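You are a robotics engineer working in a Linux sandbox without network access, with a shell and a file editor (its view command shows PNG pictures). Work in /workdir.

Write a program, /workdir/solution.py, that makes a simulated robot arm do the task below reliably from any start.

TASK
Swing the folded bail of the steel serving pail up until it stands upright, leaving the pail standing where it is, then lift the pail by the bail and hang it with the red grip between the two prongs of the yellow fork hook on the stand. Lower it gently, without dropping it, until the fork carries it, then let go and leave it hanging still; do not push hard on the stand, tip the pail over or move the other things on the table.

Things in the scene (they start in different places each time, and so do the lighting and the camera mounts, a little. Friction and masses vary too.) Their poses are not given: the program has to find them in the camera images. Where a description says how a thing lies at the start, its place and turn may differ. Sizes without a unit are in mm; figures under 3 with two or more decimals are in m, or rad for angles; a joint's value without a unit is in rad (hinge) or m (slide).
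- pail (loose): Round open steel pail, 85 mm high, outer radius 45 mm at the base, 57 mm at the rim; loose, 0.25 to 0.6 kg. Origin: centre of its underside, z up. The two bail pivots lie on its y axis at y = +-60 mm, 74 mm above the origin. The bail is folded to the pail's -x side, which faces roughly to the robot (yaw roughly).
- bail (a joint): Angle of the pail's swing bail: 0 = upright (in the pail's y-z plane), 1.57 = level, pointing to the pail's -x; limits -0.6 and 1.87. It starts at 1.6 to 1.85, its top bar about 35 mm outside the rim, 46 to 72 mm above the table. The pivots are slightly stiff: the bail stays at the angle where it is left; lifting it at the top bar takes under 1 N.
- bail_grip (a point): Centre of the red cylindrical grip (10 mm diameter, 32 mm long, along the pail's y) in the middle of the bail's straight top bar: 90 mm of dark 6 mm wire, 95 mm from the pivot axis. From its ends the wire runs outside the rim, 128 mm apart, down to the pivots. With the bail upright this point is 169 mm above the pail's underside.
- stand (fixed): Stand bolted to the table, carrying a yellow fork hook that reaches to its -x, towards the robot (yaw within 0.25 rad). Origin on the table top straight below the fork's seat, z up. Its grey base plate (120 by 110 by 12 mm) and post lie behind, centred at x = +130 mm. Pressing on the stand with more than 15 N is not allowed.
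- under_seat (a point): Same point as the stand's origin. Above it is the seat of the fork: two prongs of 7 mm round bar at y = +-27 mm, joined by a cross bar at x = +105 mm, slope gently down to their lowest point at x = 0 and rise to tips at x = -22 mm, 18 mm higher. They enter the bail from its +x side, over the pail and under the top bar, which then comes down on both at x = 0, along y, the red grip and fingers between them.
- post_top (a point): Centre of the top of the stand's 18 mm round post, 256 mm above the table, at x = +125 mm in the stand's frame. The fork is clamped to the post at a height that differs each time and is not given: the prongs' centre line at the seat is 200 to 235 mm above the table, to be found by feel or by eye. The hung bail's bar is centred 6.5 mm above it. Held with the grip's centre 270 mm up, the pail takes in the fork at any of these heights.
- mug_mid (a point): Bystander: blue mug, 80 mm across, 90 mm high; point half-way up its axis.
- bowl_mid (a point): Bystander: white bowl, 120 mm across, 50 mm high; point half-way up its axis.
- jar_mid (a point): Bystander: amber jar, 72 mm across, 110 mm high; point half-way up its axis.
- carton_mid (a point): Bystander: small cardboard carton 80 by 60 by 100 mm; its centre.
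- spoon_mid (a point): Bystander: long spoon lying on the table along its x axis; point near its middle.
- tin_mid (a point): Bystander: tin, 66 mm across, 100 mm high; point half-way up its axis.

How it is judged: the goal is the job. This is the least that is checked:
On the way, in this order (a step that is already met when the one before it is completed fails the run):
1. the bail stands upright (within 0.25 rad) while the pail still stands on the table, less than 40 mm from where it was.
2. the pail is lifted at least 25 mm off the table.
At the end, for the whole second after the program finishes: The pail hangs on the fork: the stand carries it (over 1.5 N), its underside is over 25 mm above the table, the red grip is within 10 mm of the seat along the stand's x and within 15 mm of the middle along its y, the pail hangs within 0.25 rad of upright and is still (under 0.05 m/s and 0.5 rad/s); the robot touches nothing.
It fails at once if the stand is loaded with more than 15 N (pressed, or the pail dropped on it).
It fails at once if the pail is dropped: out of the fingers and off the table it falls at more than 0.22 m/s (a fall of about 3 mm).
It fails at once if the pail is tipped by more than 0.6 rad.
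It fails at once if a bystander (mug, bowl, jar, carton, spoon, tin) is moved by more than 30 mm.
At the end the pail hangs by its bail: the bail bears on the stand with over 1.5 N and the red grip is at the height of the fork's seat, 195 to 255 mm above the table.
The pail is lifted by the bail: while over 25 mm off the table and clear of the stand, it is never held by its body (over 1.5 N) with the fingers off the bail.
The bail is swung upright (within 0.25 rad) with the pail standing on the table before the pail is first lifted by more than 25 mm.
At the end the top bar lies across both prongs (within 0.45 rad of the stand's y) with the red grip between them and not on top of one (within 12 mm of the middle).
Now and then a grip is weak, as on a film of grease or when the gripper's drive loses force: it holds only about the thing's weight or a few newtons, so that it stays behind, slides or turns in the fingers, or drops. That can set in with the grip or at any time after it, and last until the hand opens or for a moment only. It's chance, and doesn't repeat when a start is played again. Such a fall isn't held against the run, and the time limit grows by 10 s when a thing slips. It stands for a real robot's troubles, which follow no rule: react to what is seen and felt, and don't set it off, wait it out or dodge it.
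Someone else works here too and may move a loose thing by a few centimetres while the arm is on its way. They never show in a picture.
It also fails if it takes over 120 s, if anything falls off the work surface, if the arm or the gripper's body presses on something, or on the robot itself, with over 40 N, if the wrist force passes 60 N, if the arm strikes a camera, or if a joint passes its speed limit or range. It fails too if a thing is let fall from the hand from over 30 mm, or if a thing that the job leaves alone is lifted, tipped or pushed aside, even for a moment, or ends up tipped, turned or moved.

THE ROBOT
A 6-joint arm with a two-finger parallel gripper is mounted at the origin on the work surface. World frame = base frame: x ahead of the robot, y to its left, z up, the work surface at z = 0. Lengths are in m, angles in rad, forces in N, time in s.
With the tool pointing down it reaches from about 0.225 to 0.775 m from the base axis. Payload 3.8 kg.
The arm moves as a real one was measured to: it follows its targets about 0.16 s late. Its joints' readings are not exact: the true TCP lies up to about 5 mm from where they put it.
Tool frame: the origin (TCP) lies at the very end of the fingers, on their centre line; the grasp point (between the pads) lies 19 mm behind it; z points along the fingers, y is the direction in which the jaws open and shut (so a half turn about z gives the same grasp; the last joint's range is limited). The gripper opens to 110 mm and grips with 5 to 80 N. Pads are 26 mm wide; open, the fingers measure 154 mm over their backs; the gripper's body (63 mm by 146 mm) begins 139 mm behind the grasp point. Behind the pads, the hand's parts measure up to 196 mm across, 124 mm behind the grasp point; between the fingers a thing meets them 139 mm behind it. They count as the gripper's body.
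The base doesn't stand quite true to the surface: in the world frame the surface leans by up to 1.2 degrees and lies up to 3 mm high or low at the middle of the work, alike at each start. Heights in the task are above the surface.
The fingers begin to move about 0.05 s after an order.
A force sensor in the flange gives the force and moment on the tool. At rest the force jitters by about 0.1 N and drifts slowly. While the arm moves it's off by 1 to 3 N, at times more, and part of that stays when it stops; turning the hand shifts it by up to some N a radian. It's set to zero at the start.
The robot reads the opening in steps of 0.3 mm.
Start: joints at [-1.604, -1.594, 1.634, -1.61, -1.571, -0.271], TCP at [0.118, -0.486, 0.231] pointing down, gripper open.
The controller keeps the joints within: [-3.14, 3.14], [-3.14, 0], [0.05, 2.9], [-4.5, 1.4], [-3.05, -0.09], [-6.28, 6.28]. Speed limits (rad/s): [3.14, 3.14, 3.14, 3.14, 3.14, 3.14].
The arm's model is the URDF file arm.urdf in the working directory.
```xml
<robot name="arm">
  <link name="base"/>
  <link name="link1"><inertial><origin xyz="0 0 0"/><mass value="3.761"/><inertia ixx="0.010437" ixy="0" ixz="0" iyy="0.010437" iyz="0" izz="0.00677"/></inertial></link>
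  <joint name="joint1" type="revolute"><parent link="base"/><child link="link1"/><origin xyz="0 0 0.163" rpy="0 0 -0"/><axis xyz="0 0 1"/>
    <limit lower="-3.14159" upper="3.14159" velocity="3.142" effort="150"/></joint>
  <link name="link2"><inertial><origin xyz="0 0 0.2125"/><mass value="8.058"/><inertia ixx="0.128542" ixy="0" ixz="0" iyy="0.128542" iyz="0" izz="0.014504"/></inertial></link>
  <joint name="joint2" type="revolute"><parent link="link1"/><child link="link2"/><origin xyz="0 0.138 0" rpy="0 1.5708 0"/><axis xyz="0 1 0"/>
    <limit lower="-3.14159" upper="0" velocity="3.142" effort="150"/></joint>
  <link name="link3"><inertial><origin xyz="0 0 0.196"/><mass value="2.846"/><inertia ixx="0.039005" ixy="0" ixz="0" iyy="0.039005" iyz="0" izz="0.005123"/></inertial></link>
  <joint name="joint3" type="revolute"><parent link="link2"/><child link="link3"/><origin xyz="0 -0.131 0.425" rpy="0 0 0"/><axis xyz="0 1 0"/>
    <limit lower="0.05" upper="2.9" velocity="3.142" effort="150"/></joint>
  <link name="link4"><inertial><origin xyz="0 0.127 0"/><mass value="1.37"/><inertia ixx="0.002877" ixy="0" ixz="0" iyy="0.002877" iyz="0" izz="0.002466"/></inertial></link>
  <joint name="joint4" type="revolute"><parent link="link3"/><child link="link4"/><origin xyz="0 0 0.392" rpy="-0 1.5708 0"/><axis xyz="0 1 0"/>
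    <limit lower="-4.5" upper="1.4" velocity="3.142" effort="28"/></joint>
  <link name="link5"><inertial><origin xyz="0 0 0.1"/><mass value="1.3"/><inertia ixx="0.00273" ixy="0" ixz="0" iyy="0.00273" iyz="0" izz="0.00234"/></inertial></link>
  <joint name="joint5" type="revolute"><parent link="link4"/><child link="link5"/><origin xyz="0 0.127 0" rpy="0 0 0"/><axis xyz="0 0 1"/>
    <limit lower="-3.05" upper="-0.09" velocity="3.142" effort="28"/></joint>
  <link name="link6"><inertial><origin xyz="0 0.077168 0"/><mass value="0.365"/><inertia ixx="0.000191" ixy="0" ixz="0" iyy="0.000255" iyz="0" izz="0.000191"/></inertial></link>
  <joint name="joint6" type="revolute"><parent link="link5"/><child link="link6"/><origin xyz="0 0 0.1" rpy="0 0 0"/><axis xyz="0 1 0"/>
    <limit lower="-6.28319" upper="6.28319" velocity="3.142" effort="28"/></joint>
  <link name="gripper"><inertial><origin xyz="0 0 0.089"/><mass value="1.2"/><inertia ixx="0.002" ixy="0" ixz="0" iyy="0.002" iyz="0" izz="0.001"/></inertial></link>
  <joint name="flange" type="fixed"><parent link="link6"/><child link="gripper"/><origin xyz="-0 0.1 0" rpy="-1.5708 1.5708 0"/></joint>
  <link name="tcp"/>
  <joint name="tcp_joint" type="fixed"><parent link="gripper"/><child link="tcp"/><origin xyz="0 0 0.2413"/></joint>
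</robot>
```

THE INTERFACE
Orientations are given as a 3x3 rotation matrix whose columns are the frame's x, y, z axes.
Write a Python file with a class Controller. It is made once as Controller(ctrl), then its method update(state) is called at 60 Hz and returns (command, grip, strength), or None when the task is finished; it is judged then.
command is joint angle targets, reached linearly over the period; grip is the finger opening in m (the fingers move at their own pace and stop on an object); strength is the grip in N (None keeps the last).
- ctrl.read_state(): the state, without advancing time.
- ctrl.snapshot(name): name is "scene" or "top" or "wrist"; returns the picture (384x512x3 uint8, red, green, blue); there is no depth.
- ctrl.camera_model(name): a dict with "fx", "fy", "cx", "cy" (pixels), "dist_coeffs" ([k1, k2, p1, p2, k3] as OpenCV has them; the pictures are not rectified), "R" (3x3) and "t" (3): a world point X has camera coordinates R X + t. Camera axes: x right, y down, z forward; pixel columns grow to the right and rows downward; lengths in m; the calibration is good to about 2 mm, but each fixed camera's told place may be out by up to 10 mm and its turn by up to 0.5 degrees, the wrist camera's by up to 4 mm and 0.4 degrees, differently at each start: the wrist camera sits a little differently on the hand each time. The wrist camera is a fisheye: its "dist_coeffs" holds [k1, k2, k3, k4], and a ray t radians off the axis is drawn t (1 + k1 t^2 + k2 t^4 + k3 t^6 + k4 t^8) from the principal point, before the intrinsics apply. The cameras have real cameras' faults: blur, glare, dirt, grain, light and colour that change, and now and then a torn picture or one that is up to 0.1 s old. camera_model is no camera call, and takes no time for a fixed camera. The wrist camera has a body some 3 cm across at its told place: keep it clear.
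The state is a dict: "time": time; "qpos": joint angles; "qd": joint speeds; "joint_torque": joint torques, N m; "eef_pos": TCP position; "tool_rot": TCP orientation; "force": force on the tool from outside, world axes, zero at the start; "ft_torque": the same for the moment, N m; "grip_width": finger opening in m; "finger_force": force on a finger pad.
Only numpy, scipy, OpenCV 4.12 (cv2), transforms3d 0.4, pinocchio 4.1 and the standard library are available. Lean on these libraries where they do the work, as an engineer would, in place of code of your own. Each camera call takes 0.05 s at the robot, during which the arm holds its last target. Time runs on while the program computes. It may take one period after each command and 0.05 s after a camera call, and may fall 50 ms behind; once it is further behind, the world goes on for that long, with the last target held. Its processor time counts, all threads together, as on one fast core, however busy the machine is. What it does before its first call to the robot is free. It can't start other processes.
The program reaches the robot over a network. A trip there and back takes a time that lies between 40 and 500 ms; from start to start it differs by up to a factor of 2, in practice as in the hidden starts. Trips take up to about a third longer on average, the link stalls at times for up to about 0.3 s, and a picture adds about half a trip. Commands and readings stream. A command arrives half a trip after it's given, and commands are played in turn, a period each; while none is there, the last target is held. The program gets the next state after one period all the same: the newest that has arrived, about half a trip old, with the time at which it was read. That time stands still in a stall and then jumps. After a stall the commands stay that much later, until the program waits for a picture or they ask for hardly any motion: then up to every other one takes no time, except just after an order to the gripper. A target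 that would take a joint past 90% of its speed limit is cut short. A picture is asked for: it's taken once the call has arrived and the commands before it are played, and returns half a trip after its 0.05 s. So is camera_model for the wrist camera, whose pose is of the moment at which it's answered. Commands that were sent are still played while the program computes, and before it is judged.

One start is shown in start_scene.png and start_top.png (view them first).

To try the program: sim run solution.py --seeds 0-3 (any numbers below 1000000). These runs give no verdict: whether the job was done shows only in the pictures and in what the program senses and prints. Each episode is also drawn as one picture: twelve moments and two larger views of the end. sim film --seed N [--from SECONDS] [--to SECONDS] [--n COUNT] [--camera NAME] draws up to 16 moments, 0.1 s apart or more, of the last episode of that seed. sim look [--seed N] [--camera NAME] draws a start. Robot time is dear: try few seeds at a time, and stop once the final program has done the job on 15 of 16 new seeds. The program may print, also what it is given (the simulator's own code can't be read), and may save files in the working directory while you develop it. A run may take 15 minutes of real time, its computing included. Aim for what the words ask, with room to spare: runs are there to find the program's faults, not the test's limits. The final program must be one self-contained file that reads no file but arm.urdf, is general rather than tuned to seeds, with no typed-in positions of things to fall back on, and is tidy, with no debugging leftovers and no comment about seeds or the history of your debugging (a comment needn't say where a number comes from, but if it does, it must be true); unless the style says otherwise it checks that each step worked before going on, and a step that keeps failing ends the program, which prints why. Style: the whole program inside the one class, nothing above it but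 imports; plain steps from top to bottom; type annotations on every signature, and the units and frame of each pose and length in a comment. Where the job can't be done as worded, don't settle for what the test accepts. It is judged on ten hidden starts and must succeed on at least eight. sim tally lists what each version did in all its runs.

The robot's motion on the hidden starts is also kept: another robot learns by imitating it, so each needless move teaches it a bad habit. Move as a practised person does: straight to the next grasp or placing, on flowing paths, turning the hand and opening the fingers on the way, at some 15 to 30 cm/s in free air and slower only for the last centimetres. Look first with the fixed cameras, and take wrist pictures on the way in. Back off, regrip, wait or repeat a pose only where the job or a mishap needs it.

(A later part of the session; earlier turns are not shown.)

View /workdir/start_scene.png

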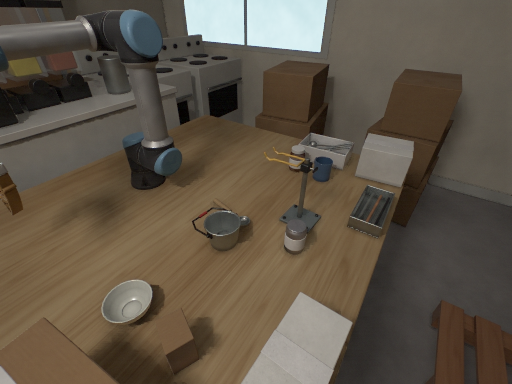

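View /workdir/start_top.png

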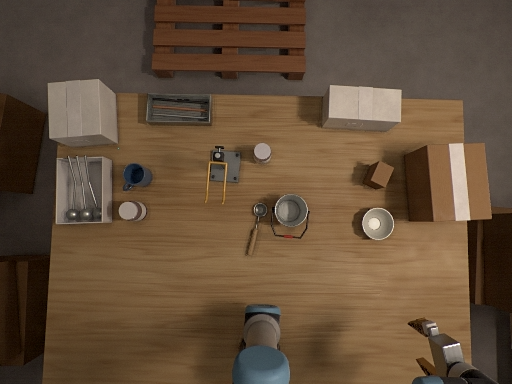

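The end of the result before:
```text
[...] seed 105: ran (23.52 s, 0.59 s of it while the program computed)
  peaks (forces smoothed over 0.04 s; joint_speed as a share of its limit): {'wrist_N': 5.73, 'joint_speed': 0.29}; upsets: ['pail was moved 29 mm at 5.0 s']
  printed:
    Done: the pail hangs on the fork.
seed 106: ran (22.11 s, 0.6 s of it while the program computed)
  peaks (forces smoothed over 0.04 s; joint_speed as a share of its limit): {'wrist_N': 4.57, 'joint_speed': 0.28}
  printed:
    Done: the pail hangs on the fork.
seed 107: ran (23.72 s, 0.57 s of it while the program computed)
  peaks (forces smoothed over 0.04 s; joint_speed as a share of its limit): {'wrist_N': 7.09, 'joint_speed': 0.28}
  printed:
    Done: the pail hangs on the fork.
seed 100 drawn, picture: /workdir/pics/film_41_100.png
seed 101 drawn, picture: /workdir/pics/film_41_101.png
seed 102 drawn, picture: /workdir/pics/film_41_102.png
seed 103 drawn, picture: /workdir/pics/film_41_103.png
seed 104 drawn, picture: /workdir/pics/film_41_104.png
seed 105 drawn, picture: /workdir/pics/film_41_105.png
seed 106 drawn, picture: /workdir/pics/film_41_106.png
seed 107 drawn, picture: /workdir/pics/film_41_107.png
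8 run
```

```bash
cd /workdir; sim film --seed 100 --from 6 --to 10.5 --n 16 --camera scene; python3 -c "
import cv2,numpy as np
I=[]
for s in range(100,108):
  f=cv2.imread(f'pics/film_41_{s}.png');a=cv2.resize(f[450:675,900:1200][40:200,60:260],(450,360),interpolation=cv2.INTER_CUBIC);b=cv2.resize(f[675+130:675+290,200:400],(450,360),interpolation=cv2.INTER_CUBIC);I.append(np.hstack([a,b]))
cv2.imwrite('dev/m.png',np.vstack([np.hstack(I[i:i+2]) for i in range(0,8,2)]))"; ls -t pics | head -2
```

View /workdir/dev/m.png

```text
picture: /workdir/pics/part_1_100.png
part_1_100.png
film_41_107.png
```

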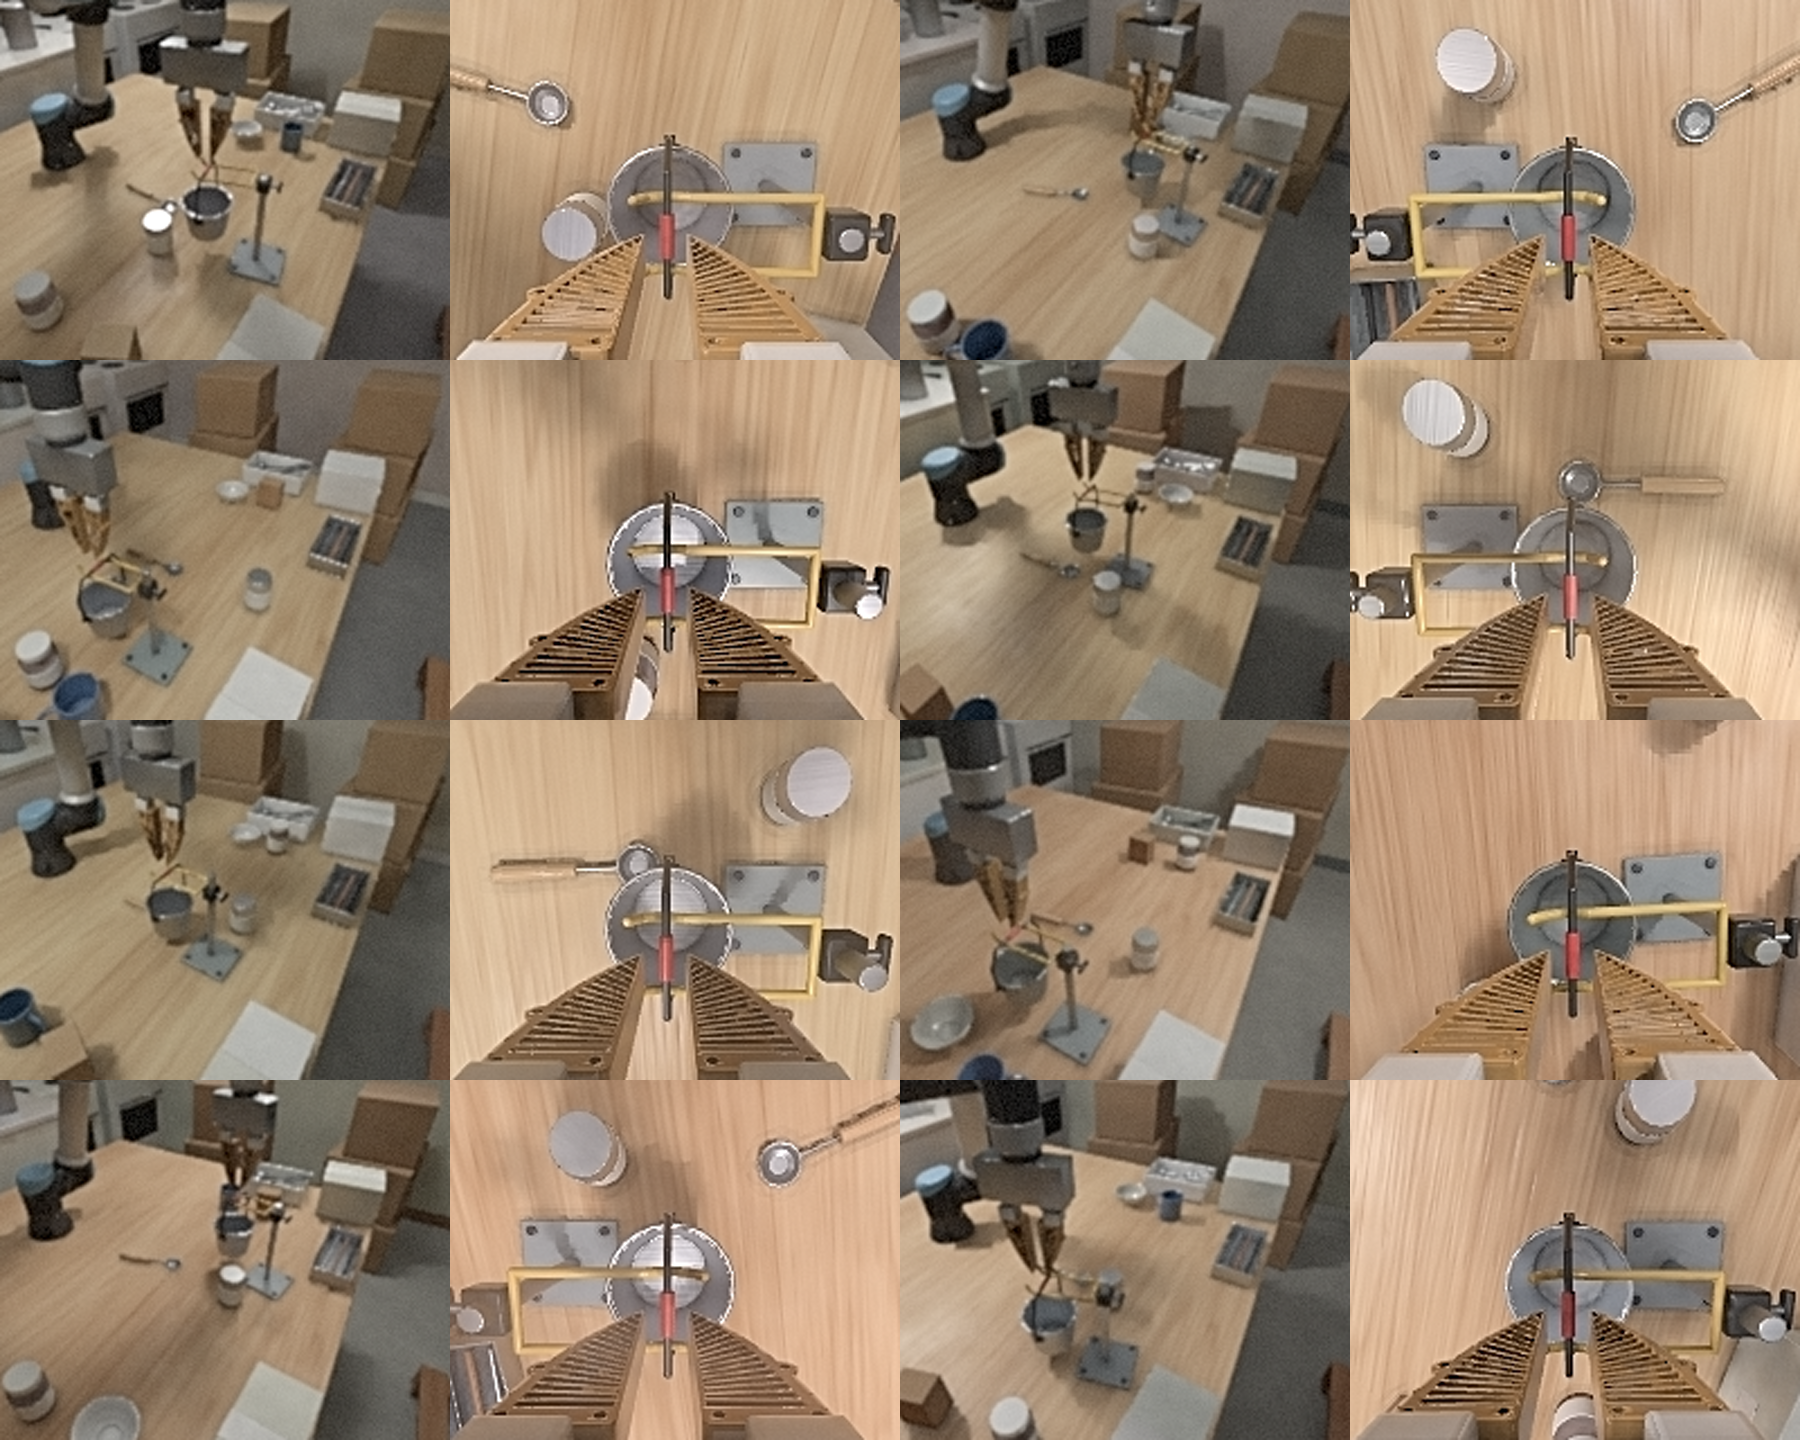

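View /workdir/pics/part_1_100.png

```bash
cd /workdir; sed -n '334,$p' solution.py; sim tally | tail -5
```

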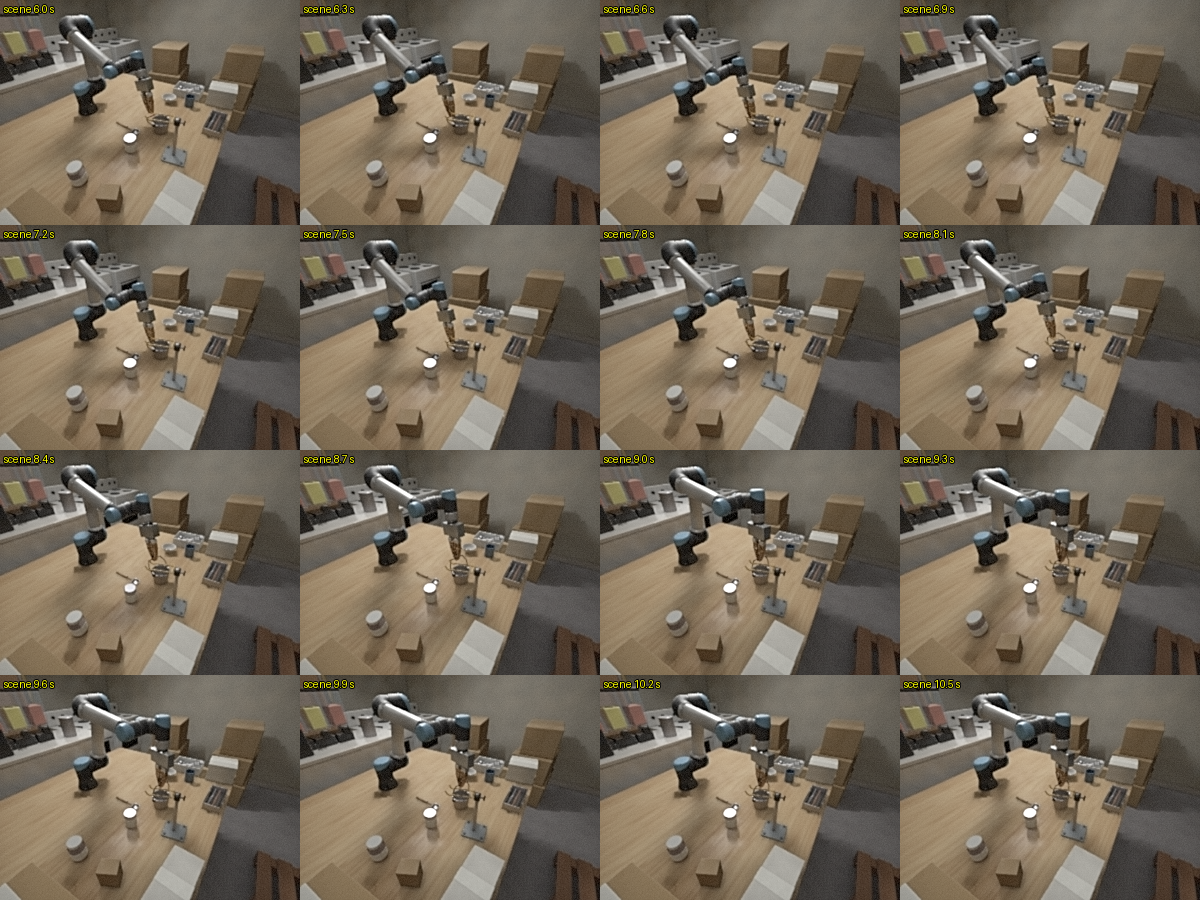

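```text
    # ------------------------------------------------------------------ geometry

    @staticmethod
    def turn_of(thing: np.ndarray) -> np.ndarray:
        """Rotation from the frame of a pail or fork to the world."""
        return pin.rpy.rpyToMatrix(thing[4], thing[5], thing[3])

    def grip_of(self, pail: np.ndarray) -> np.ndarray:
        """Centre of the red grip (m, world)."""
        bar = self.BAIL_RADIUS * np.array([-np.sin(pail[6]), 0, np.cos(pail[6])])  # pail frame
        return pail[:3] + self.turn_of(pail) @ (bar + [0, 0, self.PIVOT_HEIGHT])

    def to_stand(self, points: np.ndarray) -> np.ndarray:
        """World points in the stand's axes, measured from the seat (m)."""
        return (points - self.fork[:3]) @ pin.rpy.rpyToMatrix(0, 0, self.fork[3])

    def from_stand(self, points: np.ndarray) -> np.ndarray:
        return points @ pin.rpy.rpyToMatrix(0, 0, self.fork[3]).T + self.fork[:3]

    @staticmethod
    def stand_distance(points: np.ndarray) -> float:
        """Least level distance (m) of points, in the stand's axes, from the stand's middle line."""
        return np.hypot(points[:, 0] - np.clip(points[:, 0], 0.007, 0.15), points[:, 1]).min()

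    def entry_height(self) -> float:
        """Height of the grip over the seat (m): as high as the rim allows under the prongs."""
        return min(0.072, self.CARRY_HEIGHT - self.fork[2])

    def grasp_point(self) -> np.ndarray:
        """Where the arm reports its grasp point (m, world)."""
        return self.state["eef_pos"] - self.GRASP_DEPTH * self.state["tool_rot"][:, 2]

    def hand_pose(self, point: np.ndarray, yaw: float, lean: float = 0.0) -> np.ndarray:
        """Hand pose at a world point, the jaws along yaw, the wrist leaning back from yaw."""
        return np.r_[point, yaw + self.half_turn, -lean * np.cos(self.half_turn)]

    @staticmethod
    def tool_rotation(pose: np.ndarray) -> np.ndarray:
        """Rotation from the tool frame to the world at a hand pose."""
        return pin.rpy.rpyToMatrix(np.pi + pose[4], 0, pose[3] + np.pi / 2)

    def at_fork(self, ahead: float, above: float) -> np.ndarray:
        """Hand pose that has the held grip midway over the fork: m from the seat along its x, and up."""
        return self.hand_pose(self.from_stand(np.array([ahead, 0, above]) - self.grip_offset), self.fork[3])

    def on_grip(self, pail: np.ndarray) -> np.ndarray:
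        """Hand pose for taking the red grip."""
        return self.hand_pose(self.grip_of(pail), pail[3], self.lean_for(pail))

    def above_grip(self, pail: np.ndarray, gap: float) -> np.ndarray:
        """Hand pose drawn back along the fingers until their tips are gap (m) above the pail."""
        pose = self.on_grip(pail)
        fingers = self.tool_rotation(pose)[:, 2]
        rise = max(pail[2] + self.RIM_HEIGHT - pose[2], 0) + self.GRASP_DEPTH + gap
        return pose + np.r_[fingers * rise / fingers[2], 0, 0]

    def lean_for(self, pail: np.ndarray) -> float:
        """How far the hand leans back to keep the inner finger off the rim, as the stand allows."""
        leans = np.array([0.38, 0.3, 0.22]) * np.clip(pail[6] - 0.6, 0, 1)
        gaps = [self.stand_gap(self.hand_pose(self.grip_of(pail), pail[3], lean)) for lean in leans]
        if max(gaps) < 0.005:
            raise RuntimeError("the hand cannot reach the red grip without striking the fork")
        return float(leans[np.argmax(np.minimum(gaps, 0.025))])

    def stand_gap(self, pose: np.ndarray) -> float:
        """Least distance (m) from the hand at a pose to the centre lines of the prongs."""
        prongs = self.from_stand(np.array(
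            [(x, y, 0.01) for x in np.arange(-0.022, 0.16, 0.005) for y in (-0.027, 0.027)]))
        local = (prongs - pose[:3]) @ self.tool_rotation(pose)
        boxes = np.array([  # m, tool axes from the grasp point: centre, then half sizes
            [(0, 0, -0.033), (0.013, 0.052, 0.052)],       # fingers
            [(0, 0, -0.112), (0.02, 0.062, 0.027)],        # finger mounts
            [(0, 0, -0.22), (0.032, 0.073, 0.081)],        # gripper's body
            [(-0.074, 0, -0.203), (0.02, 0.02, 0.02)]])    # wrist camera
        outside = np.maximum(np.abs(local[:, None] - boxes[:, 0]) - boxes[:, 1], 0)
        return float(np.linalg.norm(outside, axis=2).min())

    def around_stand(self, target: np.ndarray) -> list[np.ndarray]:
        """Hand poses to the target: straight, or else the shortest way round the front of the fork."""
        ends = self.to_stand(np.array([self.goal[:3], target[:3]]))[:, :2]  # m, stand's axes
        needed = 0.96 * min(self.KEEP_OUT, self.stand_distance(ends))
        if self.stand_distance(np.linspace(*ends, 60)) >= needed:
            return [target]
        bend = np.linspace(0, np.pi, 9)
        front = self.KEEP_OUT * np.c_[-np.sin(bend), np.cos(bend)] + [0.007, 0]
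        nodes = np.vstack([ends, front, [[0.2, self.KEEP_OUT], [0.2, -self.KEEP_OUT]]])
        lengths = np.array([[np.linalg.norm(a - b) + 1e-4
                             if self.stand_distance(np.linspace(a, b, 60)) >= needed else np.inf
                             for b in nodes] for a in nodes])
        to_go, next_node = dijkstra(lengths, indices=1, return_predecessors=True)
        if np.isinf(to_go[0]):
            raise RuntimeError("there is no free way past the stand")
        poses, node = [], 0
        while node != 1:
            node = next_node[node]
            pose = target + (self.goal - target) * to_go[node] / to_go[0]
            poses.append(np.r_[self.from_stand(np.r_[nodes[node], 0])[:2], pose[2:]])
        return poses

    # ------------------------------------------------------------------ motion

    def move(self, poses: list[np.ndarray], speed: float,
             going_well: Callable[[], bool] | None = None) -> Generator[None, None, bool]:
        """Runs the goal through hand poses at a speed (m/s), stopping at once if a check fails.

        update() averages the latest goals, which rounds corners and joins successive moves.
        """
        poses = np.array([self.goal, *poses])
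        legs = np.abs(np.diff(poses, axis=0))
        times = np.r_[0, np.cumsum(np.maximum(np.linalg.norm(legs[:, :3], axis=1) / speed,
                                              legs[:, 3:].max(axis=1) / self.TURN_SPEED) + 1e-6)]
        for time in np.linspace(0, times[-1], int(times[-1] / self.PERIOD) + 2)[1:]:
            if going_well and not going_well():
                self.goal = self.blend @ np.array(self.recent)
                self.recent.extend([self.goal] * len(self.blend))
                return False
            self.goal = np.array([np.interp(time, times, column) for column in poses.T])
            yield
        return True

    def hold_height(self, height: float) -> None:
        """Sets the world z (m) of a hand that is all but still, without averaging."""
        self.goal = np.r_[self.goal[:2], height, self.goal[3:]]
        self.recent.extend([self.goal] * len(self.blend))

    def wait(self, seconds: float) -> Iterator[None]:
        for _ in range(round(seconds / self.PERIOD)):
            yield

    def settle(self, arm_lag: float = 0.16) -> Iterator[None]:
        """Lets the averaged goal, and after its lag (s) the arm, come to rest."""
        yield from self.wait(len(self.blend) * self.PERIOD + arm_lag)

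    def solve_joints(self, pose: np.ndarray) -> None:
        """Inverse kinematics for a hand pose, by Newton steps from the last joint target."""
        turn = self.tool_rotation(pose)
        tip = pose[:3] + self.GRASP_DEPTH * turn[:, 2]
        for _ in range(3):
            jacobian = pin.computeFrameJacobian(self.arm, self.arm_data, self.joints, self.tcp,
                                                pin.LOCAL_WORLD_ALIGNED)
            now = pin.updateFramePlacement(self.arm, self.arm_data, self.tcp)
            error = np.r_[tip - now.translation, pin.log3(turn @ now.rotation.T)]
            self.joints += jacobian.T @ np.linalg.solve(jacobian @ jacobian.T + 1e-5 * np.eye(6), error)

    # ------------------------------------------------------------------ shapes of things

    @staticmethod
    def polyline(corners: list, counts: list[int]) -> tuple[np.ndarray, np.ndarray]:
        """Points and unit tangents along a polyline, so many on each leg."""
        corners = np.array(corners, float)
        legs = np.repeat(np.diff(corners, axis=0), counts, axis=0)
        along = np.concatenate([(np.arange(n) + 0.5) / max(n, 1) for n in counts])
        points = np.repeat(corners[:-1], counts, axis=0) + along[:, None] * legs
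        return points, legs / np.linalg.norm(legs, axis=1, keepdims=True)

    @staticmethod
    def circle(radius: float, height: float) -> tuple[np.ndarray, np.ndarray]:
        """Points and tangents of a level circle about the z axis (m), clockwise from above."""
        angle = np.linspace(0, 2 * np.pi, 48, endpoint=False)
        points = np.c_[radius * np.cos(angle), radius * np.sin(angle), np.full(48, height)]
        return points, np.c_[np.sin(angle), -np.cos(angle), np.zeros(48)]

    def pail_parts(self, pail: np.ndarray) -> list[tuple]:
        """The bail's wire, the red grip and the rim's outer edge, in the world."""
        side = [(0.064, 0.012), (0.064, 0.0576), (0.045, 0.095), (0.019, 0.095)]  # m, bail's y, z
        wire = self.polyline([(0, y, z) for y, z in side] + [(0, -y, z) for y, z in side[::-1]],
                             [10, 10, 6, 0, 6, 10, 10])
        grip = self.polyline([(0, -0.013, 0.095), (0, 0.013, 0.095)], [8])
        ends = self.polyline([(-0.003, 0.016, 0.0035), (0.003, 0.016, 0.0035),  # m, from the grip's centre
                              (0.003, -0.016, 0.0035), (-0.003, -0.016, 0.0035)], [4, 0, 4])
        rim = self.circle(0.0595, self.RIM_HEIGHT)  # m, pail frame
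        body = self.turn_of(pail)
        bail = body @ pin.rpy.rpyToMatrix(0, -pail[6], 0)
        pivot = pail[:3] + self.PIVOT_HEIGHT * body[:, 2]
        return [("dark", wire[0] @ bail.T + pivot, wire[1] @ bail.T, 0.003),
                ("red", grip[0] @ bail.T + pivot, grip[1] @ bail.T, 0.005),
                ("red", ends[0] @ body.T + self.grip_of(pail), ends[1] @ body.T, 0.0),
                ("grey", rim[0] @ body.T + pail[:3], rim[1] @ body.T, 0.0)]

    def fork_parts(self, fork: np.ndarray) -> list[tuple]:
        """The prongs and their cross bar, in the world."""
        prong = [(-0.022, 0.027, 0.018), (-0.0135, 0.027, 0.0052), (0, 0.027, 0),  # m, from the seat
                 (0.017, 0.027, 0.005), (0.1, 0.027, 0.0085), (0.105, 0.022, 0.0085)]
        points, tangents = self.polyline(prong + [(x, -y, z) for x, y, z in prong[::-1]],
                                         [4, 3, 5, 16, 0, 14, 0, 16, 5, 3, 4])
        turn = self.turn_of(fork)
        return [("yellow", points @ turn.T + fork[:3], tangents @ turn.T, 0.0035)]

    def lid_parts(self, foot: np.ndarray) -> list[tuple]:
        """The outline of the top of a tin or jar that stands at foot (m, world)."""
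        points, tangents = self.circle(0.033, 0.1)
        return [("grey", points + foot, tangents, 0.0)]

    # ------------------------------------------------------------------ seeing

    def calibrate_wrist_camera(self) -> None:
        """Corrects the wrist camera's told mount from where it sees the open fingers."""
        told = self.ctrl.camera_model("wrist")
        told = {**told, "R": told["R"] @ self.state["tool_rot"],
                "t": told["t"] + told["R"] @ self.state["eef_pos"]}
        eye = -told["R"].T @ told["t"]  # m, tool frame
        pad = self.state["grip_width"] / 2
        outline = [(-0.0123, pad + 0.0275, -0.06), (-0.0123, pad + 0.0005, 0), (-0.0123, pad, 0),
                   (0.0123, pad, 0), (0.0123, pad, -0.08)]  # m, tool frame: back, tip, pad
        points, tangents = self.polyline(outline + [(x, -y, z) for x, y, z in outline[::-1]],
                                         [20, 0, 10, 20, 0, 20, 10, 0, 20])

        def fingers(error: np.ndarray) -> list[tuple]:
            turn = Rotation.from_rotvec(error[3:]).as_matrix()
            return [("brown", (points - eye - error[:3]) @ turn + eye, tangents @ turn, 0.0)]

        for _ in range(3):
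            view = self.make_view(self.ctrl.snapshot("wrist"), told, 4.0)
            error, matched = self.fit(view, fingers, np.zeros(6), np.repeat([0.003, 0.004], 3))
            if matched > 0.7:
                turn = told["R"] @ Rotation.from_rotvec(error[3:]).as_matrix().T
                self.lens = {**told, "R": turn, "t": -turn @ (eye + error[:3])}
                return
        raise RuntimeError("the wrist camera does not show the fingers")

    def wrist_view(self) -> dict:
        """A wrist picture taken at rest, with the hand's own image masked out."""
        picture = self.ctrl.snapshot("wrist")
        self.state = self.ctrl.read_state()
        turn = self.lens["R"] @ self.state["tool_rot"].T
        camera = {**self.lens, "R": turn, "t": self.lens["t"] - turn @ self.state["eef_pos"]}
        pad = self.state["grip_width"] / 2
        profile = ((0.001, 0.004), (0.008, 0.004), (0.037, -0.06), (0.055, -0.11), (0.001, -0.11))
        finger = np.array([(x, pad + y, z) for x in (-0.013, 0.013) for y, z in profile])  # m, tool frame
        body = np.array([(x, y, -0.158) for x in (-0.034, 0.1) for y in (-0.073, 0, 0.073)])
        hidden = np.zeros(picture.shape[:2], np.uint8)
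        for corners in (finger, finger * [1, -1, 1], body):
            pixels = self.project(self.lens, corners).round().astype(np.int32)
            cv2.fillConvexPoly(hidden, cv2.convexHull(pixels), 1)
        view = self.make_view(picture, camera, 4.0)
        view["clear"] -= hidden
        return view

    def find_standing_pail(self, pail: np.ndarray) -> np.ndarray | None:
        """The pail on the table, which may have been moved since it was last seen."""
        guesses = [np.r_[0, 0, pail[2], pail[3] + turn, 0, 0, pail[6] + swing]
                   for turn in np.arange(-0.36, 0.37, 0.06) for swing in (-0.1, 0.1)]
        return self.locate(self.wrist_view(), self.pail_parts, guesses, pail[:2], 0.075,
                           [0.01, 0.01, 0.006, 0.1, 0.006, 0.006, 0.15])

    def find_fork(self, view: dict) -> np.ndarray:
        """The fork, with its height, near where the top camera showed it."""
        guesses = [np.r_[0, 0, self.NOMINAL_SEAT + rise, self.fork[3] + turn, 0, 0]
                   for rise in (-0.02, -0.01, 0, 0.01, 0.02) for turn in np.arange(-0.09, 0.1, 0.03)]
        return self.require("fork", self.locate(view, self.fork_parts, guesses, self.fork[:2], 0.04,
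                                                [0.01, 0.01, 0.015, 0.05, 0.004, 0.012]))

    def find_held_pail(self, view: dict) -> np.ndarray | None:
        """The pail that stands or hangs below the grip between the fingers, if there is one."""
        def pail_from(hold: np.ndarray) -> np.ndarray:
            """The pail for a hold, which is a pail array that has the grip's centre as x, y, z."""
            return np.r_[2 * hold[:3] - self.grip_of(hold), hold[3:]]

        def parts_of(hold: np.ndarray) -> list[tuple]:
            return self.pail_parts(pail_from(hold))

        guesses = [np.r_[0, 0, self.goal[2] - sunk, self.goal[3] - self.half_turn, 0, 0, bail]
                   for sunk in (0, 0.01) for bail in np.arange(-0.18, 0.19, 0.06)]
        hold = self.locate(view, parts_of, guesses, self.goal[:2], 0.0,
                           [0.001, 0.001, 0.01, 0.005, 0.012, 0.03, 0.1])
        return None if hold is None else pail_from(hold)

    def find_loose_pail(self) -> np.ndarray:
        """The pail near where it left the fingers: on the fork, or on the table with any bail angle."""
        view = self.wrist_view()
        yaws = self.last_hold[3] - self.half_turn + np.arange(-0.48, 0.49, 0.08)
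        doubt = [0.01, 0.01, 0.0005, 0.02, 0.012, 0.02, 0.15]
        hung = self.fork[2] + self.BAR_ON_SEAT - self.BAIL_RADIUS - self.PIVOT_HEIGHT  # m, underside
        guesses = [np.r_[0, 0, hung, self.fork[3] + turn, 0, 0, 0] for turn in (0, -0.15, 0.15)]
        guesses += [np.r_[0, 0, 0, yaw, 0, 0, bail] for yaw in yaws for bail in np.arange(-0.6, 1.9, 0.1)]
        seen = self.locate(view, self.pail_parts, guesses, self.last_hold[:2], 0.11, doubt)
        return self.require("pail", seen)

    def locate(self, view: dict, parts_of: Callable, guesses: list[np.ndarray], middle: np.ndarray,
               span: float, doubt: list[float]) -> np.ndarray | None:
        """Finds a thing within span (m) of middle in a wrist view, retaking a bad picture twice."""
        for retake in range(3):
            view = self.wrist_view() if retake else view
            rough, _ = self.search(view, parts_of, guesses, middle, np.full(2, span), 0.002)
            thing, matched = self.fit(view, parts_of, rough, np.array(doubt))
            if matched > 0.5:
                return thing
        return None

    @staticmethod
    def make_view(picture: np.ndarray, camera: dict, bar_pixels: float) -> dict:
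        """Colour channels that hardly depend on the light; bar_pixels is a wire's width."""
        smooth = cv2.GaussianBlur(picture.astype(np.float32), (3, 3), 0)
        red, green, blue = cv2.split(np.log(smooth + 20))
        return {"camera": camera, "bar_pixels": bar_pixels, "clear": np.ones_like(red),
                "dark": -(red + green + blue) / 3, "red": red - green, "yellow": green - blue,
                "grey": blue - red, "brown": -blue}

    @staticmethod
    def project(camera: dict, points: np.ndarray) -> np.ndarray:
        """Pixels of points (m), through a fisheye (four coefficients) or an ordinary lens."""
        x, y, z = np.moveaxis(points @ camera["R"].T + camera["t"], -1, 0)
        k = camera["dist_coeffs"]
        if len(k) == 4:
            off_axis = np.hypot(x, y) + 1e-9
            angle = np.arctan2(off_axis, z)
            gain = angle * np.polyval([*k[::-1], 1], angle**2) / off_axis
            u, v = x * gain, y * gain
        else:
            x, y = x / z, y / z
            r2 = x * x + y * y
            gain = np.polyval([k[4], k[1], k[0], 1], r2)
            u = x * gain + 2 * k[2] * x * y + k[3] * (r2 + 2 * x * x)
            v = y * gain + 2 * k[3] * x * y + k[2] * (r2 + 2 * y * y)
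        return np.stack([camera["fx"] * u + camera["cx"], camera["fy"] * v + camera["cy"]], axis=-1)

    @staticmethod
    def sample(image: np.ndarray, pixels: np.ndarray) -> np.ndarray:
        return cv2.remap(image, pixels.astype(np.float32), None, cv2.INTER_LINEAR)

    def search(self, view: dict, parts_of: Callable, guesses: list[np.ndarray], middle: np.ndarray,
               span: np.ndarray, cell: float) -> tuple[np.ndarray, float]:
        """Slides guesses, given at x = y = 0, over a grid of middle +- span (m, world x and y).

        Returns the best placed guess and its score, which is 1 if all its parts stand out fully.
        """
        margin, size = int(0.125 / cell), (2 * span / cell).astype(int) + 1
        corner = middle - span
        grid = corner + cell * np.dstack(np.mgrid[-margin:size[0] + margin, -margin:size[1] + margin])
        contrasts, pixels, layers = {}, {}, {}

        def layer(channel: str, level: int) -> np.ndarray:
            """The channel's local contrast on the level plane at a height of 3 * level cells."""
            if channel not in contrasts:
                fine, broad = (cv2.GaussianBlur(view[channel] * view["clear"], (0, 0), blur)
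                               / (cv2.GaussianBlur(view["clear"], (0, 0), blur) + 1e-6)
                               for blur in view["bar_pixels"] * np.array([0.25, 1.1]))
                band = fine - broad
                noise = 4 * np.median(np.abs(band[::3, ::3])) + 0.015
                contrasts[channel] = np.tanh(band / noise) * view["clear"]
            if level not in pixels:
                plane = np.dstack([grid, np.full(grid.shape[:2], 3 * level * cell)])
                pixels[level] = self.project(view["camera"], plane)
            if (channel, level) not in layers:
                layers[channel, level] = self.sample(contrasts[channel], pixels[level])
            return layers[channel, level]

        best, best_score = guesses[0], -np.inf
        for guess in guesses:
            parts = parts_of(guess)
            shares = np.sqrt([len(part[1]) for part in parts])
            scores = np.zeros(size, np.float32)
            for (channel, points, tangents, radius), share in zip(parts, shares / shares.sum()):
                if radius > 0:
                    probes = [(points[::2], 1.0)]
                else:
                    inward = 0.005 * np.cross(tangents[::3], [0, 0, 1])
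                    probes = [(points[::3] + inward, 0.5), (points[::3] - inward, -0.5)]
                for spots, weight in probes:
                    total = np.zeros(size, np.float32)
                    cells = np.rint(spots / [cell, cell, 3 * cell]).astype(int) + [margin, margin, 0]
                    for i, j, level in cells.tolist():
                        total += layer(channel, level)[i:i + size[0], j:j + size[1]]
                    scores += total * float(weight * share / len(spots))
            if scores.max() > best_score:
                place = corner + cell * np.array(np.unravel_index(scores.argmax(), size))
                best, best_score = np.r_[place, guess[2:]], float(scores.max())
        return best, best_score

    def match(self, view: dict, part: tuple, reach: float) -> tuple[np.ndarray, ...]:
        """Looks up to reach pixels to each side of a part for its image.

        Returns, for each point, the pixel found, the normal, whether one was found, and
        whether the point is in clear view.
        """
        channel, points, tangents, radius = part
        camera = view["camera"]
        pixels = self.project(camera, points)
        along = self.project(camera, points + 1e-4 * tangents) - pixels
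        along /= np.linalg.norm(along, axis=1, keepdims=True)
        normal = along[:, ::-1] * [-1, 1]
        offsets = np.arange(-reach, reach + 0.01, 0.25)

        def slope(shift: np.ndarray) -> np.ndarray:
            line = pixels[:, None] + normal[:, None] * (offsets + shift)[..., None]
            return np.mean([self.sample(view[channel], line + (step * along + 0.75 * normal)[:, None])
                            - self.sample(view[channel], line + (step * along - 0.75 * normal)[:, None])
                            for step in (-1, 0, 1)], axis=0)

        clear = self.sample(view["clear"], pixels[None])[0] > 0.99
        if radius > 0:
            rays = points + camera["R"].T @ camera["t"]
            across = np.cross(tangents, rays / np.linalg.norm(rays, axis=1, keepdims=True))
            clear &= np.linalg.norm(across, axis=1) > 0.3  # not seen end on
            across *= radius / np.linalg.norm(across, axis=1, keepdims=True)
            half = np.abs(np.sum((self.project(camera, points + across) - pixels) * normal, axis=1))
            response = np.sqrt(np.maximum(slope(-half[:, None]), 0) * np.maximum(-slope(half[:, None]), 0))
        else:
            response = slope(np.zeros((len(points), 1)))
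        peak = response[:, 1:-1].argmax(axis=1) + 1
        before, top, after = (response[np.arange(len(points)), peak + step] for step in (-1, 0, 1))
        between = np.clip(0.5 * (before - after) / np.minimum(before - 2 * top + after, -1e-6), -1, 1)
        found = clear & (top > before) & (top >= after) & (top > 0.02)
        return pixels + normal * (offsets[peak] + 0.25 * between)[:, None], normal, found, clear

    def fit(self, view: dict, parts_of: Callable, start: np.ndarray,
            doubt: np.ndarray) -> tuple[np.ndarray, float]:
        """Fits a thing's parts to the picture; doubt says how far each value may be from start.

        Returns the values and the share of the points in clear view that lie within a pixel.
        """
        def misses(values: np.ndarray) -> np.ndarray:
            points = np.vstack([part[1] for part in parts_of(values)])
            return np.sum((self.project(view["camera"], points) - pixels) * normals, axis=1)[found]

        def residuals(values: np.ndarray) -> np.ndarray:
            """Misses of over 0.4 pixels count less and less; the pull towards start stays."""
            miss = misses(values) / 0.4
            return np.r_[np.sign(miss) * np.sqrt(np.log1p(miss**2)), (values - start) / doubt]

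        best = start
        for reach in (6, 3, 2):
            matches = [self.match(view, part, reach) for part in parts_of(best)]
            pixels, normals, found, clear = (np.concatenate(column) for column in zip(*matches))
            best = least_squares(residuals, best, x_scale=doubt, ftol=1e-3, max_nfev=12).x
        return best, float(np.sum(np.abs(misses(best)) < 1) / max(clear.sum(), 40))
version 6, dev/logged.py: 4 runs, on seeds 6-7,9-10; peak wrist force 6 N, highest fall 98 mm, largest shift of a thing to be left alone 0 mm
version 7, dev/logged.py: 10 runs, on seeds 12-21; peak wrist force 7 N, highest fall 0 mm, largest shift of a thing to be left alone 0 mm
version 8, dev/logged.py: 5 runs, on seeds 24-26,32-33; peak wrist force 61 N, highest fall 37 mm, largest shift of a thing to be left alone 0 mm
version 9, dev/logged.py: 1 runs, on seeds 26; peak wrist force 8 N, highest fall 0 mm, largest shift of a thing to be left alone 0 mm
version 10, solution.py as it stands: 8 runs, on seeds 100-107; peak wrist force 7 N, highest fall 0 mm, largest shift of a thing to be left alone 0 mm
```

```bash
cd /workdir; sim run solution.py --seeds 108-115 | tee dev/out.txt | grep -v drawn; sim tally | tail -2; python3 -c "
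import cv2,numpy as np,glob
I=[]
for s in range(108,116):
  f=cv2.imread(glob.glob(f'pics/film_*_{s}.png')[0]);a=cv2.resize(f[450:675,900:1200][40:200,60:260],(450,360),interpolation=cv2.INTER_CUBIC);b=cv2.resize(f[675+130:675+290,200:400],(450,360),interpolation=cv2.INTER_CUBIC);I.append(np.hstack([a,b]))
cv2.imwrite('dev/m.png',np.vstack([np.hstack(I[i:i+2]) for i in range(0,8,2)]))"
```

View /workdir/dev/m.png

```text
seed 108: ran (24.5 s, 0.65 s of it while the program computed)
  peaks (forces smoothed over 0.04 s; joint_speed as a share of its limit): {'wrist_N': 6.88, 'joint_speed': 0.26}; upsets: ['pail was moved 27 mm at 4.4 s']
  printed:
    Done: the pail hangs on the fork.
seed 109: ran (24.31 s, 0.54 s of it while the program computed)
  peaks (forces smoothed over 0.04 s; joint_speed as a share of its limit): {'wrist_N': 7.43, 'joint_speed': 0.3}
  printed:
    Done: the pail hangs on the fork.
seed 110: ran (23.74 s, 0.73 s of it while the program computed)
  peaks (forces smoothed over 0.04 s; joint_speed as a share of its limit): {'wrist_N': 5.62, 'joint_speed': 0.27}
  printed:
    Done: the pail hangs on the fork.
seed 111: ran (22.6 s, 0.53 s of it while the program computed)
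  peaks (forces smoothed over 0.04 s; joint_speed as a share of its limit): {'wrist_N': 4.09, 'joint_speed': 0.32}
  printed:
    Done: the pail hangs on the fork.
seed 112: ran (24.19 s, 0.5 s of it while the program computed)
  peaks (forces smoothed over 0.04 s; joint_speed as a share of its limit): {'wrist_N': 6.42, 'joint_speed': 0.32}
  printed:
    Done: the pail hangs on the fork.
seed 113: ran (21.32 s, 0.46 s of it while the program computed)
  peaks (forces smoothed over 0.04 s; joint_speed as a share of its limit): {'wrist_N': 6.5, 'joint_speed': 0.27}
  printed:
    Done: the pail hangs on the fork.
seed 114: ran (21.43 s, 0.51 s of it while the program computed)
  peaks (forces smoothed over 0.04 s; joint_speed as a share of its limit): {'wrist_N': 3.88, 'joint_speed': 0.22}
  printed:
    Done: the pail hangs on the fork.
seed 115: ran (21.67 s, 0.44 s of it while the program computed)
  peaks (forces smoothed over 0.04 s; joint_speed as a share of its limit): {'wrist_N': 4.68, 'joint_speed': 0.2}
  printed:
    Done: the pail hangs on the fork.
8 run
version 9, dev/logged.py: 1 runs, on seeds 26; peak wrist force 8 N, highest fall 0 mm, largest shift of a thing to be left alone 0 mm
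version 10, solution.py as it stands: 16 runs, on seeds 100-115; peak wrist force 7 N, highest fall 0 mm, largest shift of a thing to be left alone 0 mm
```

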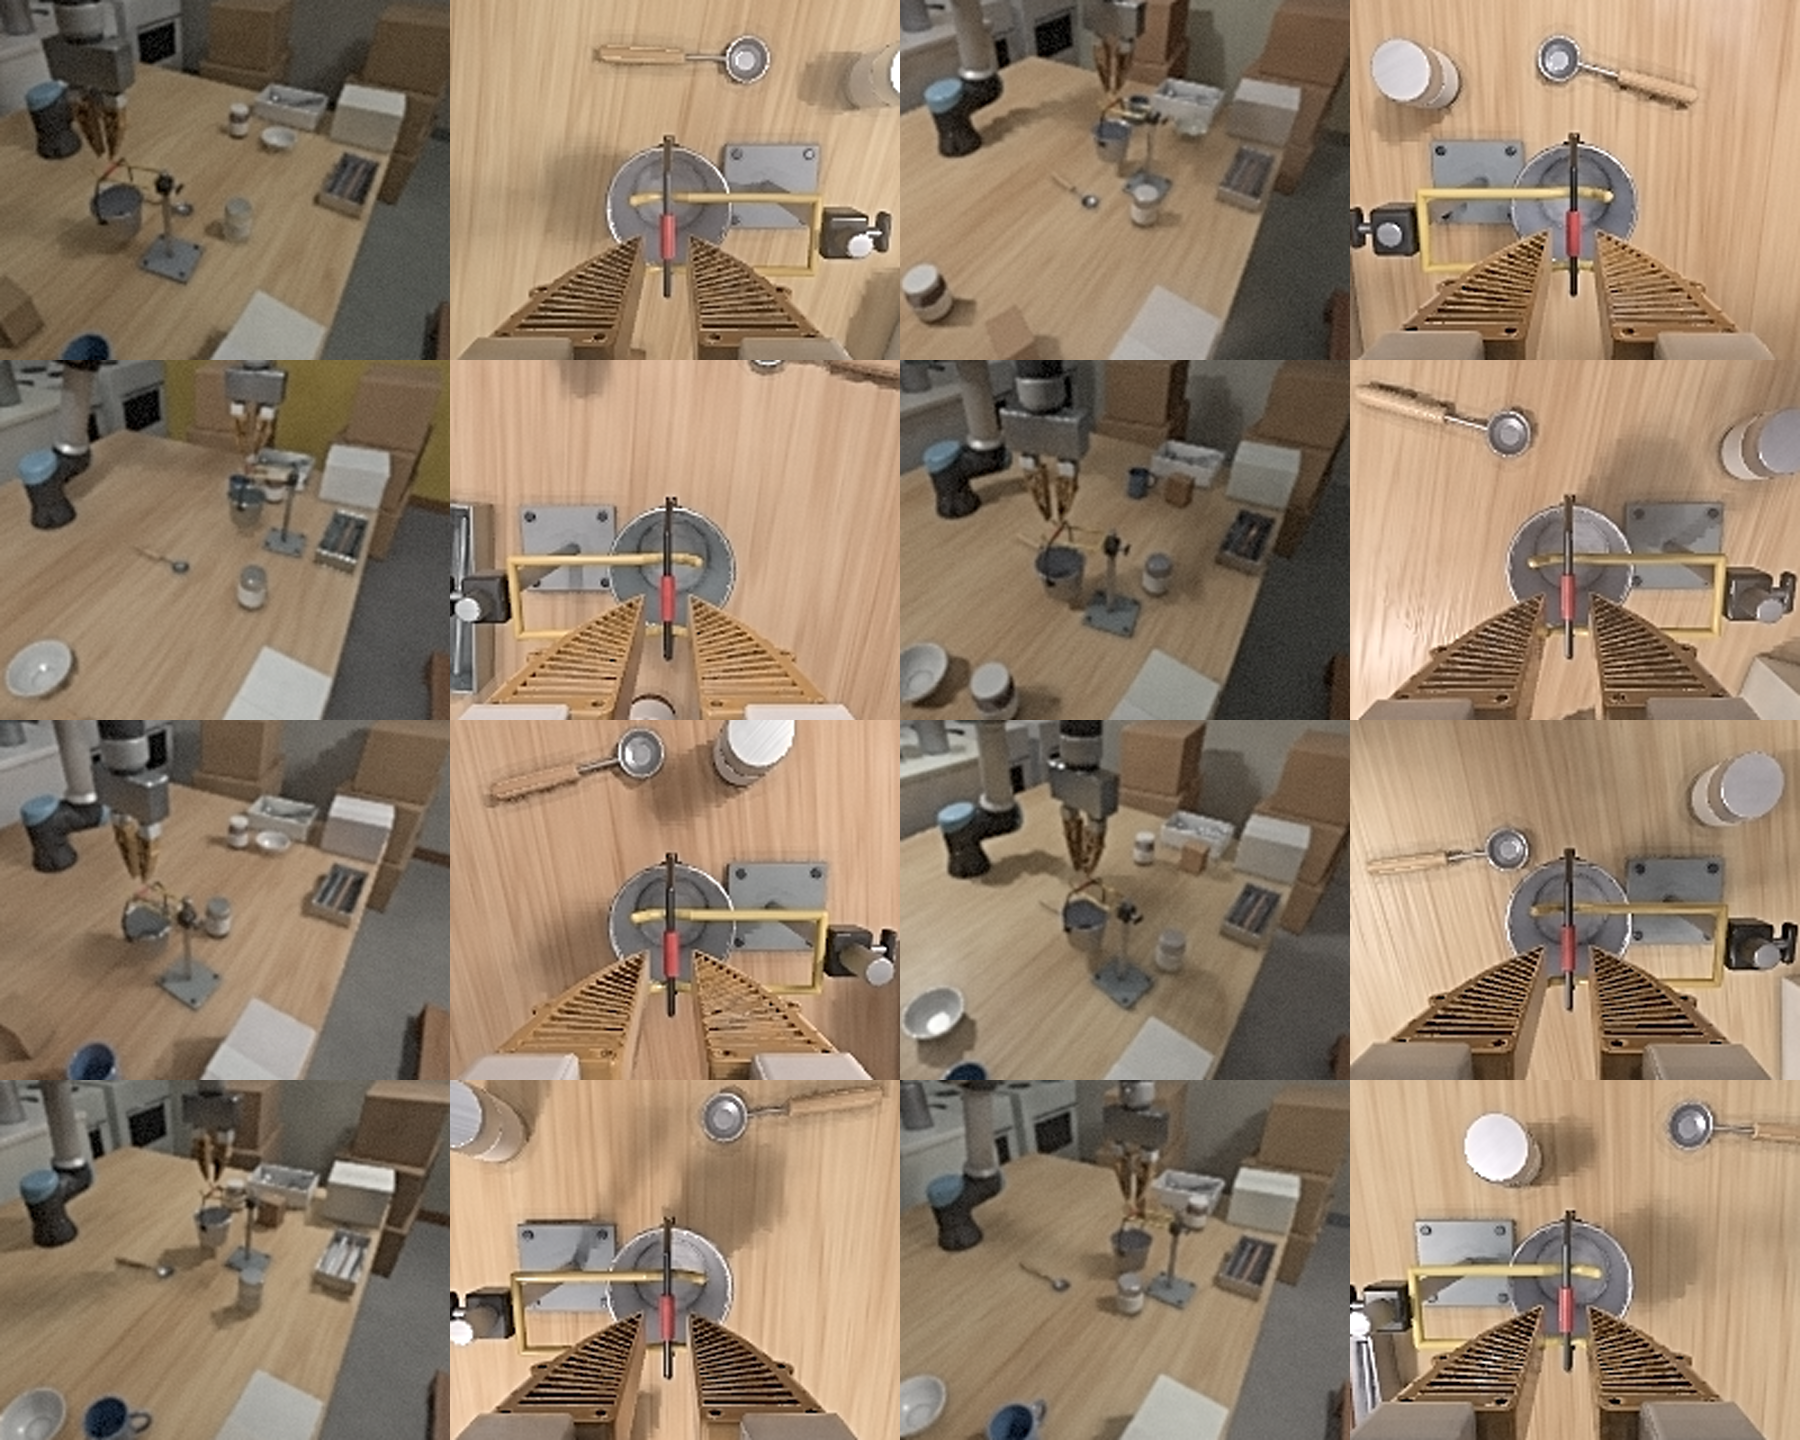

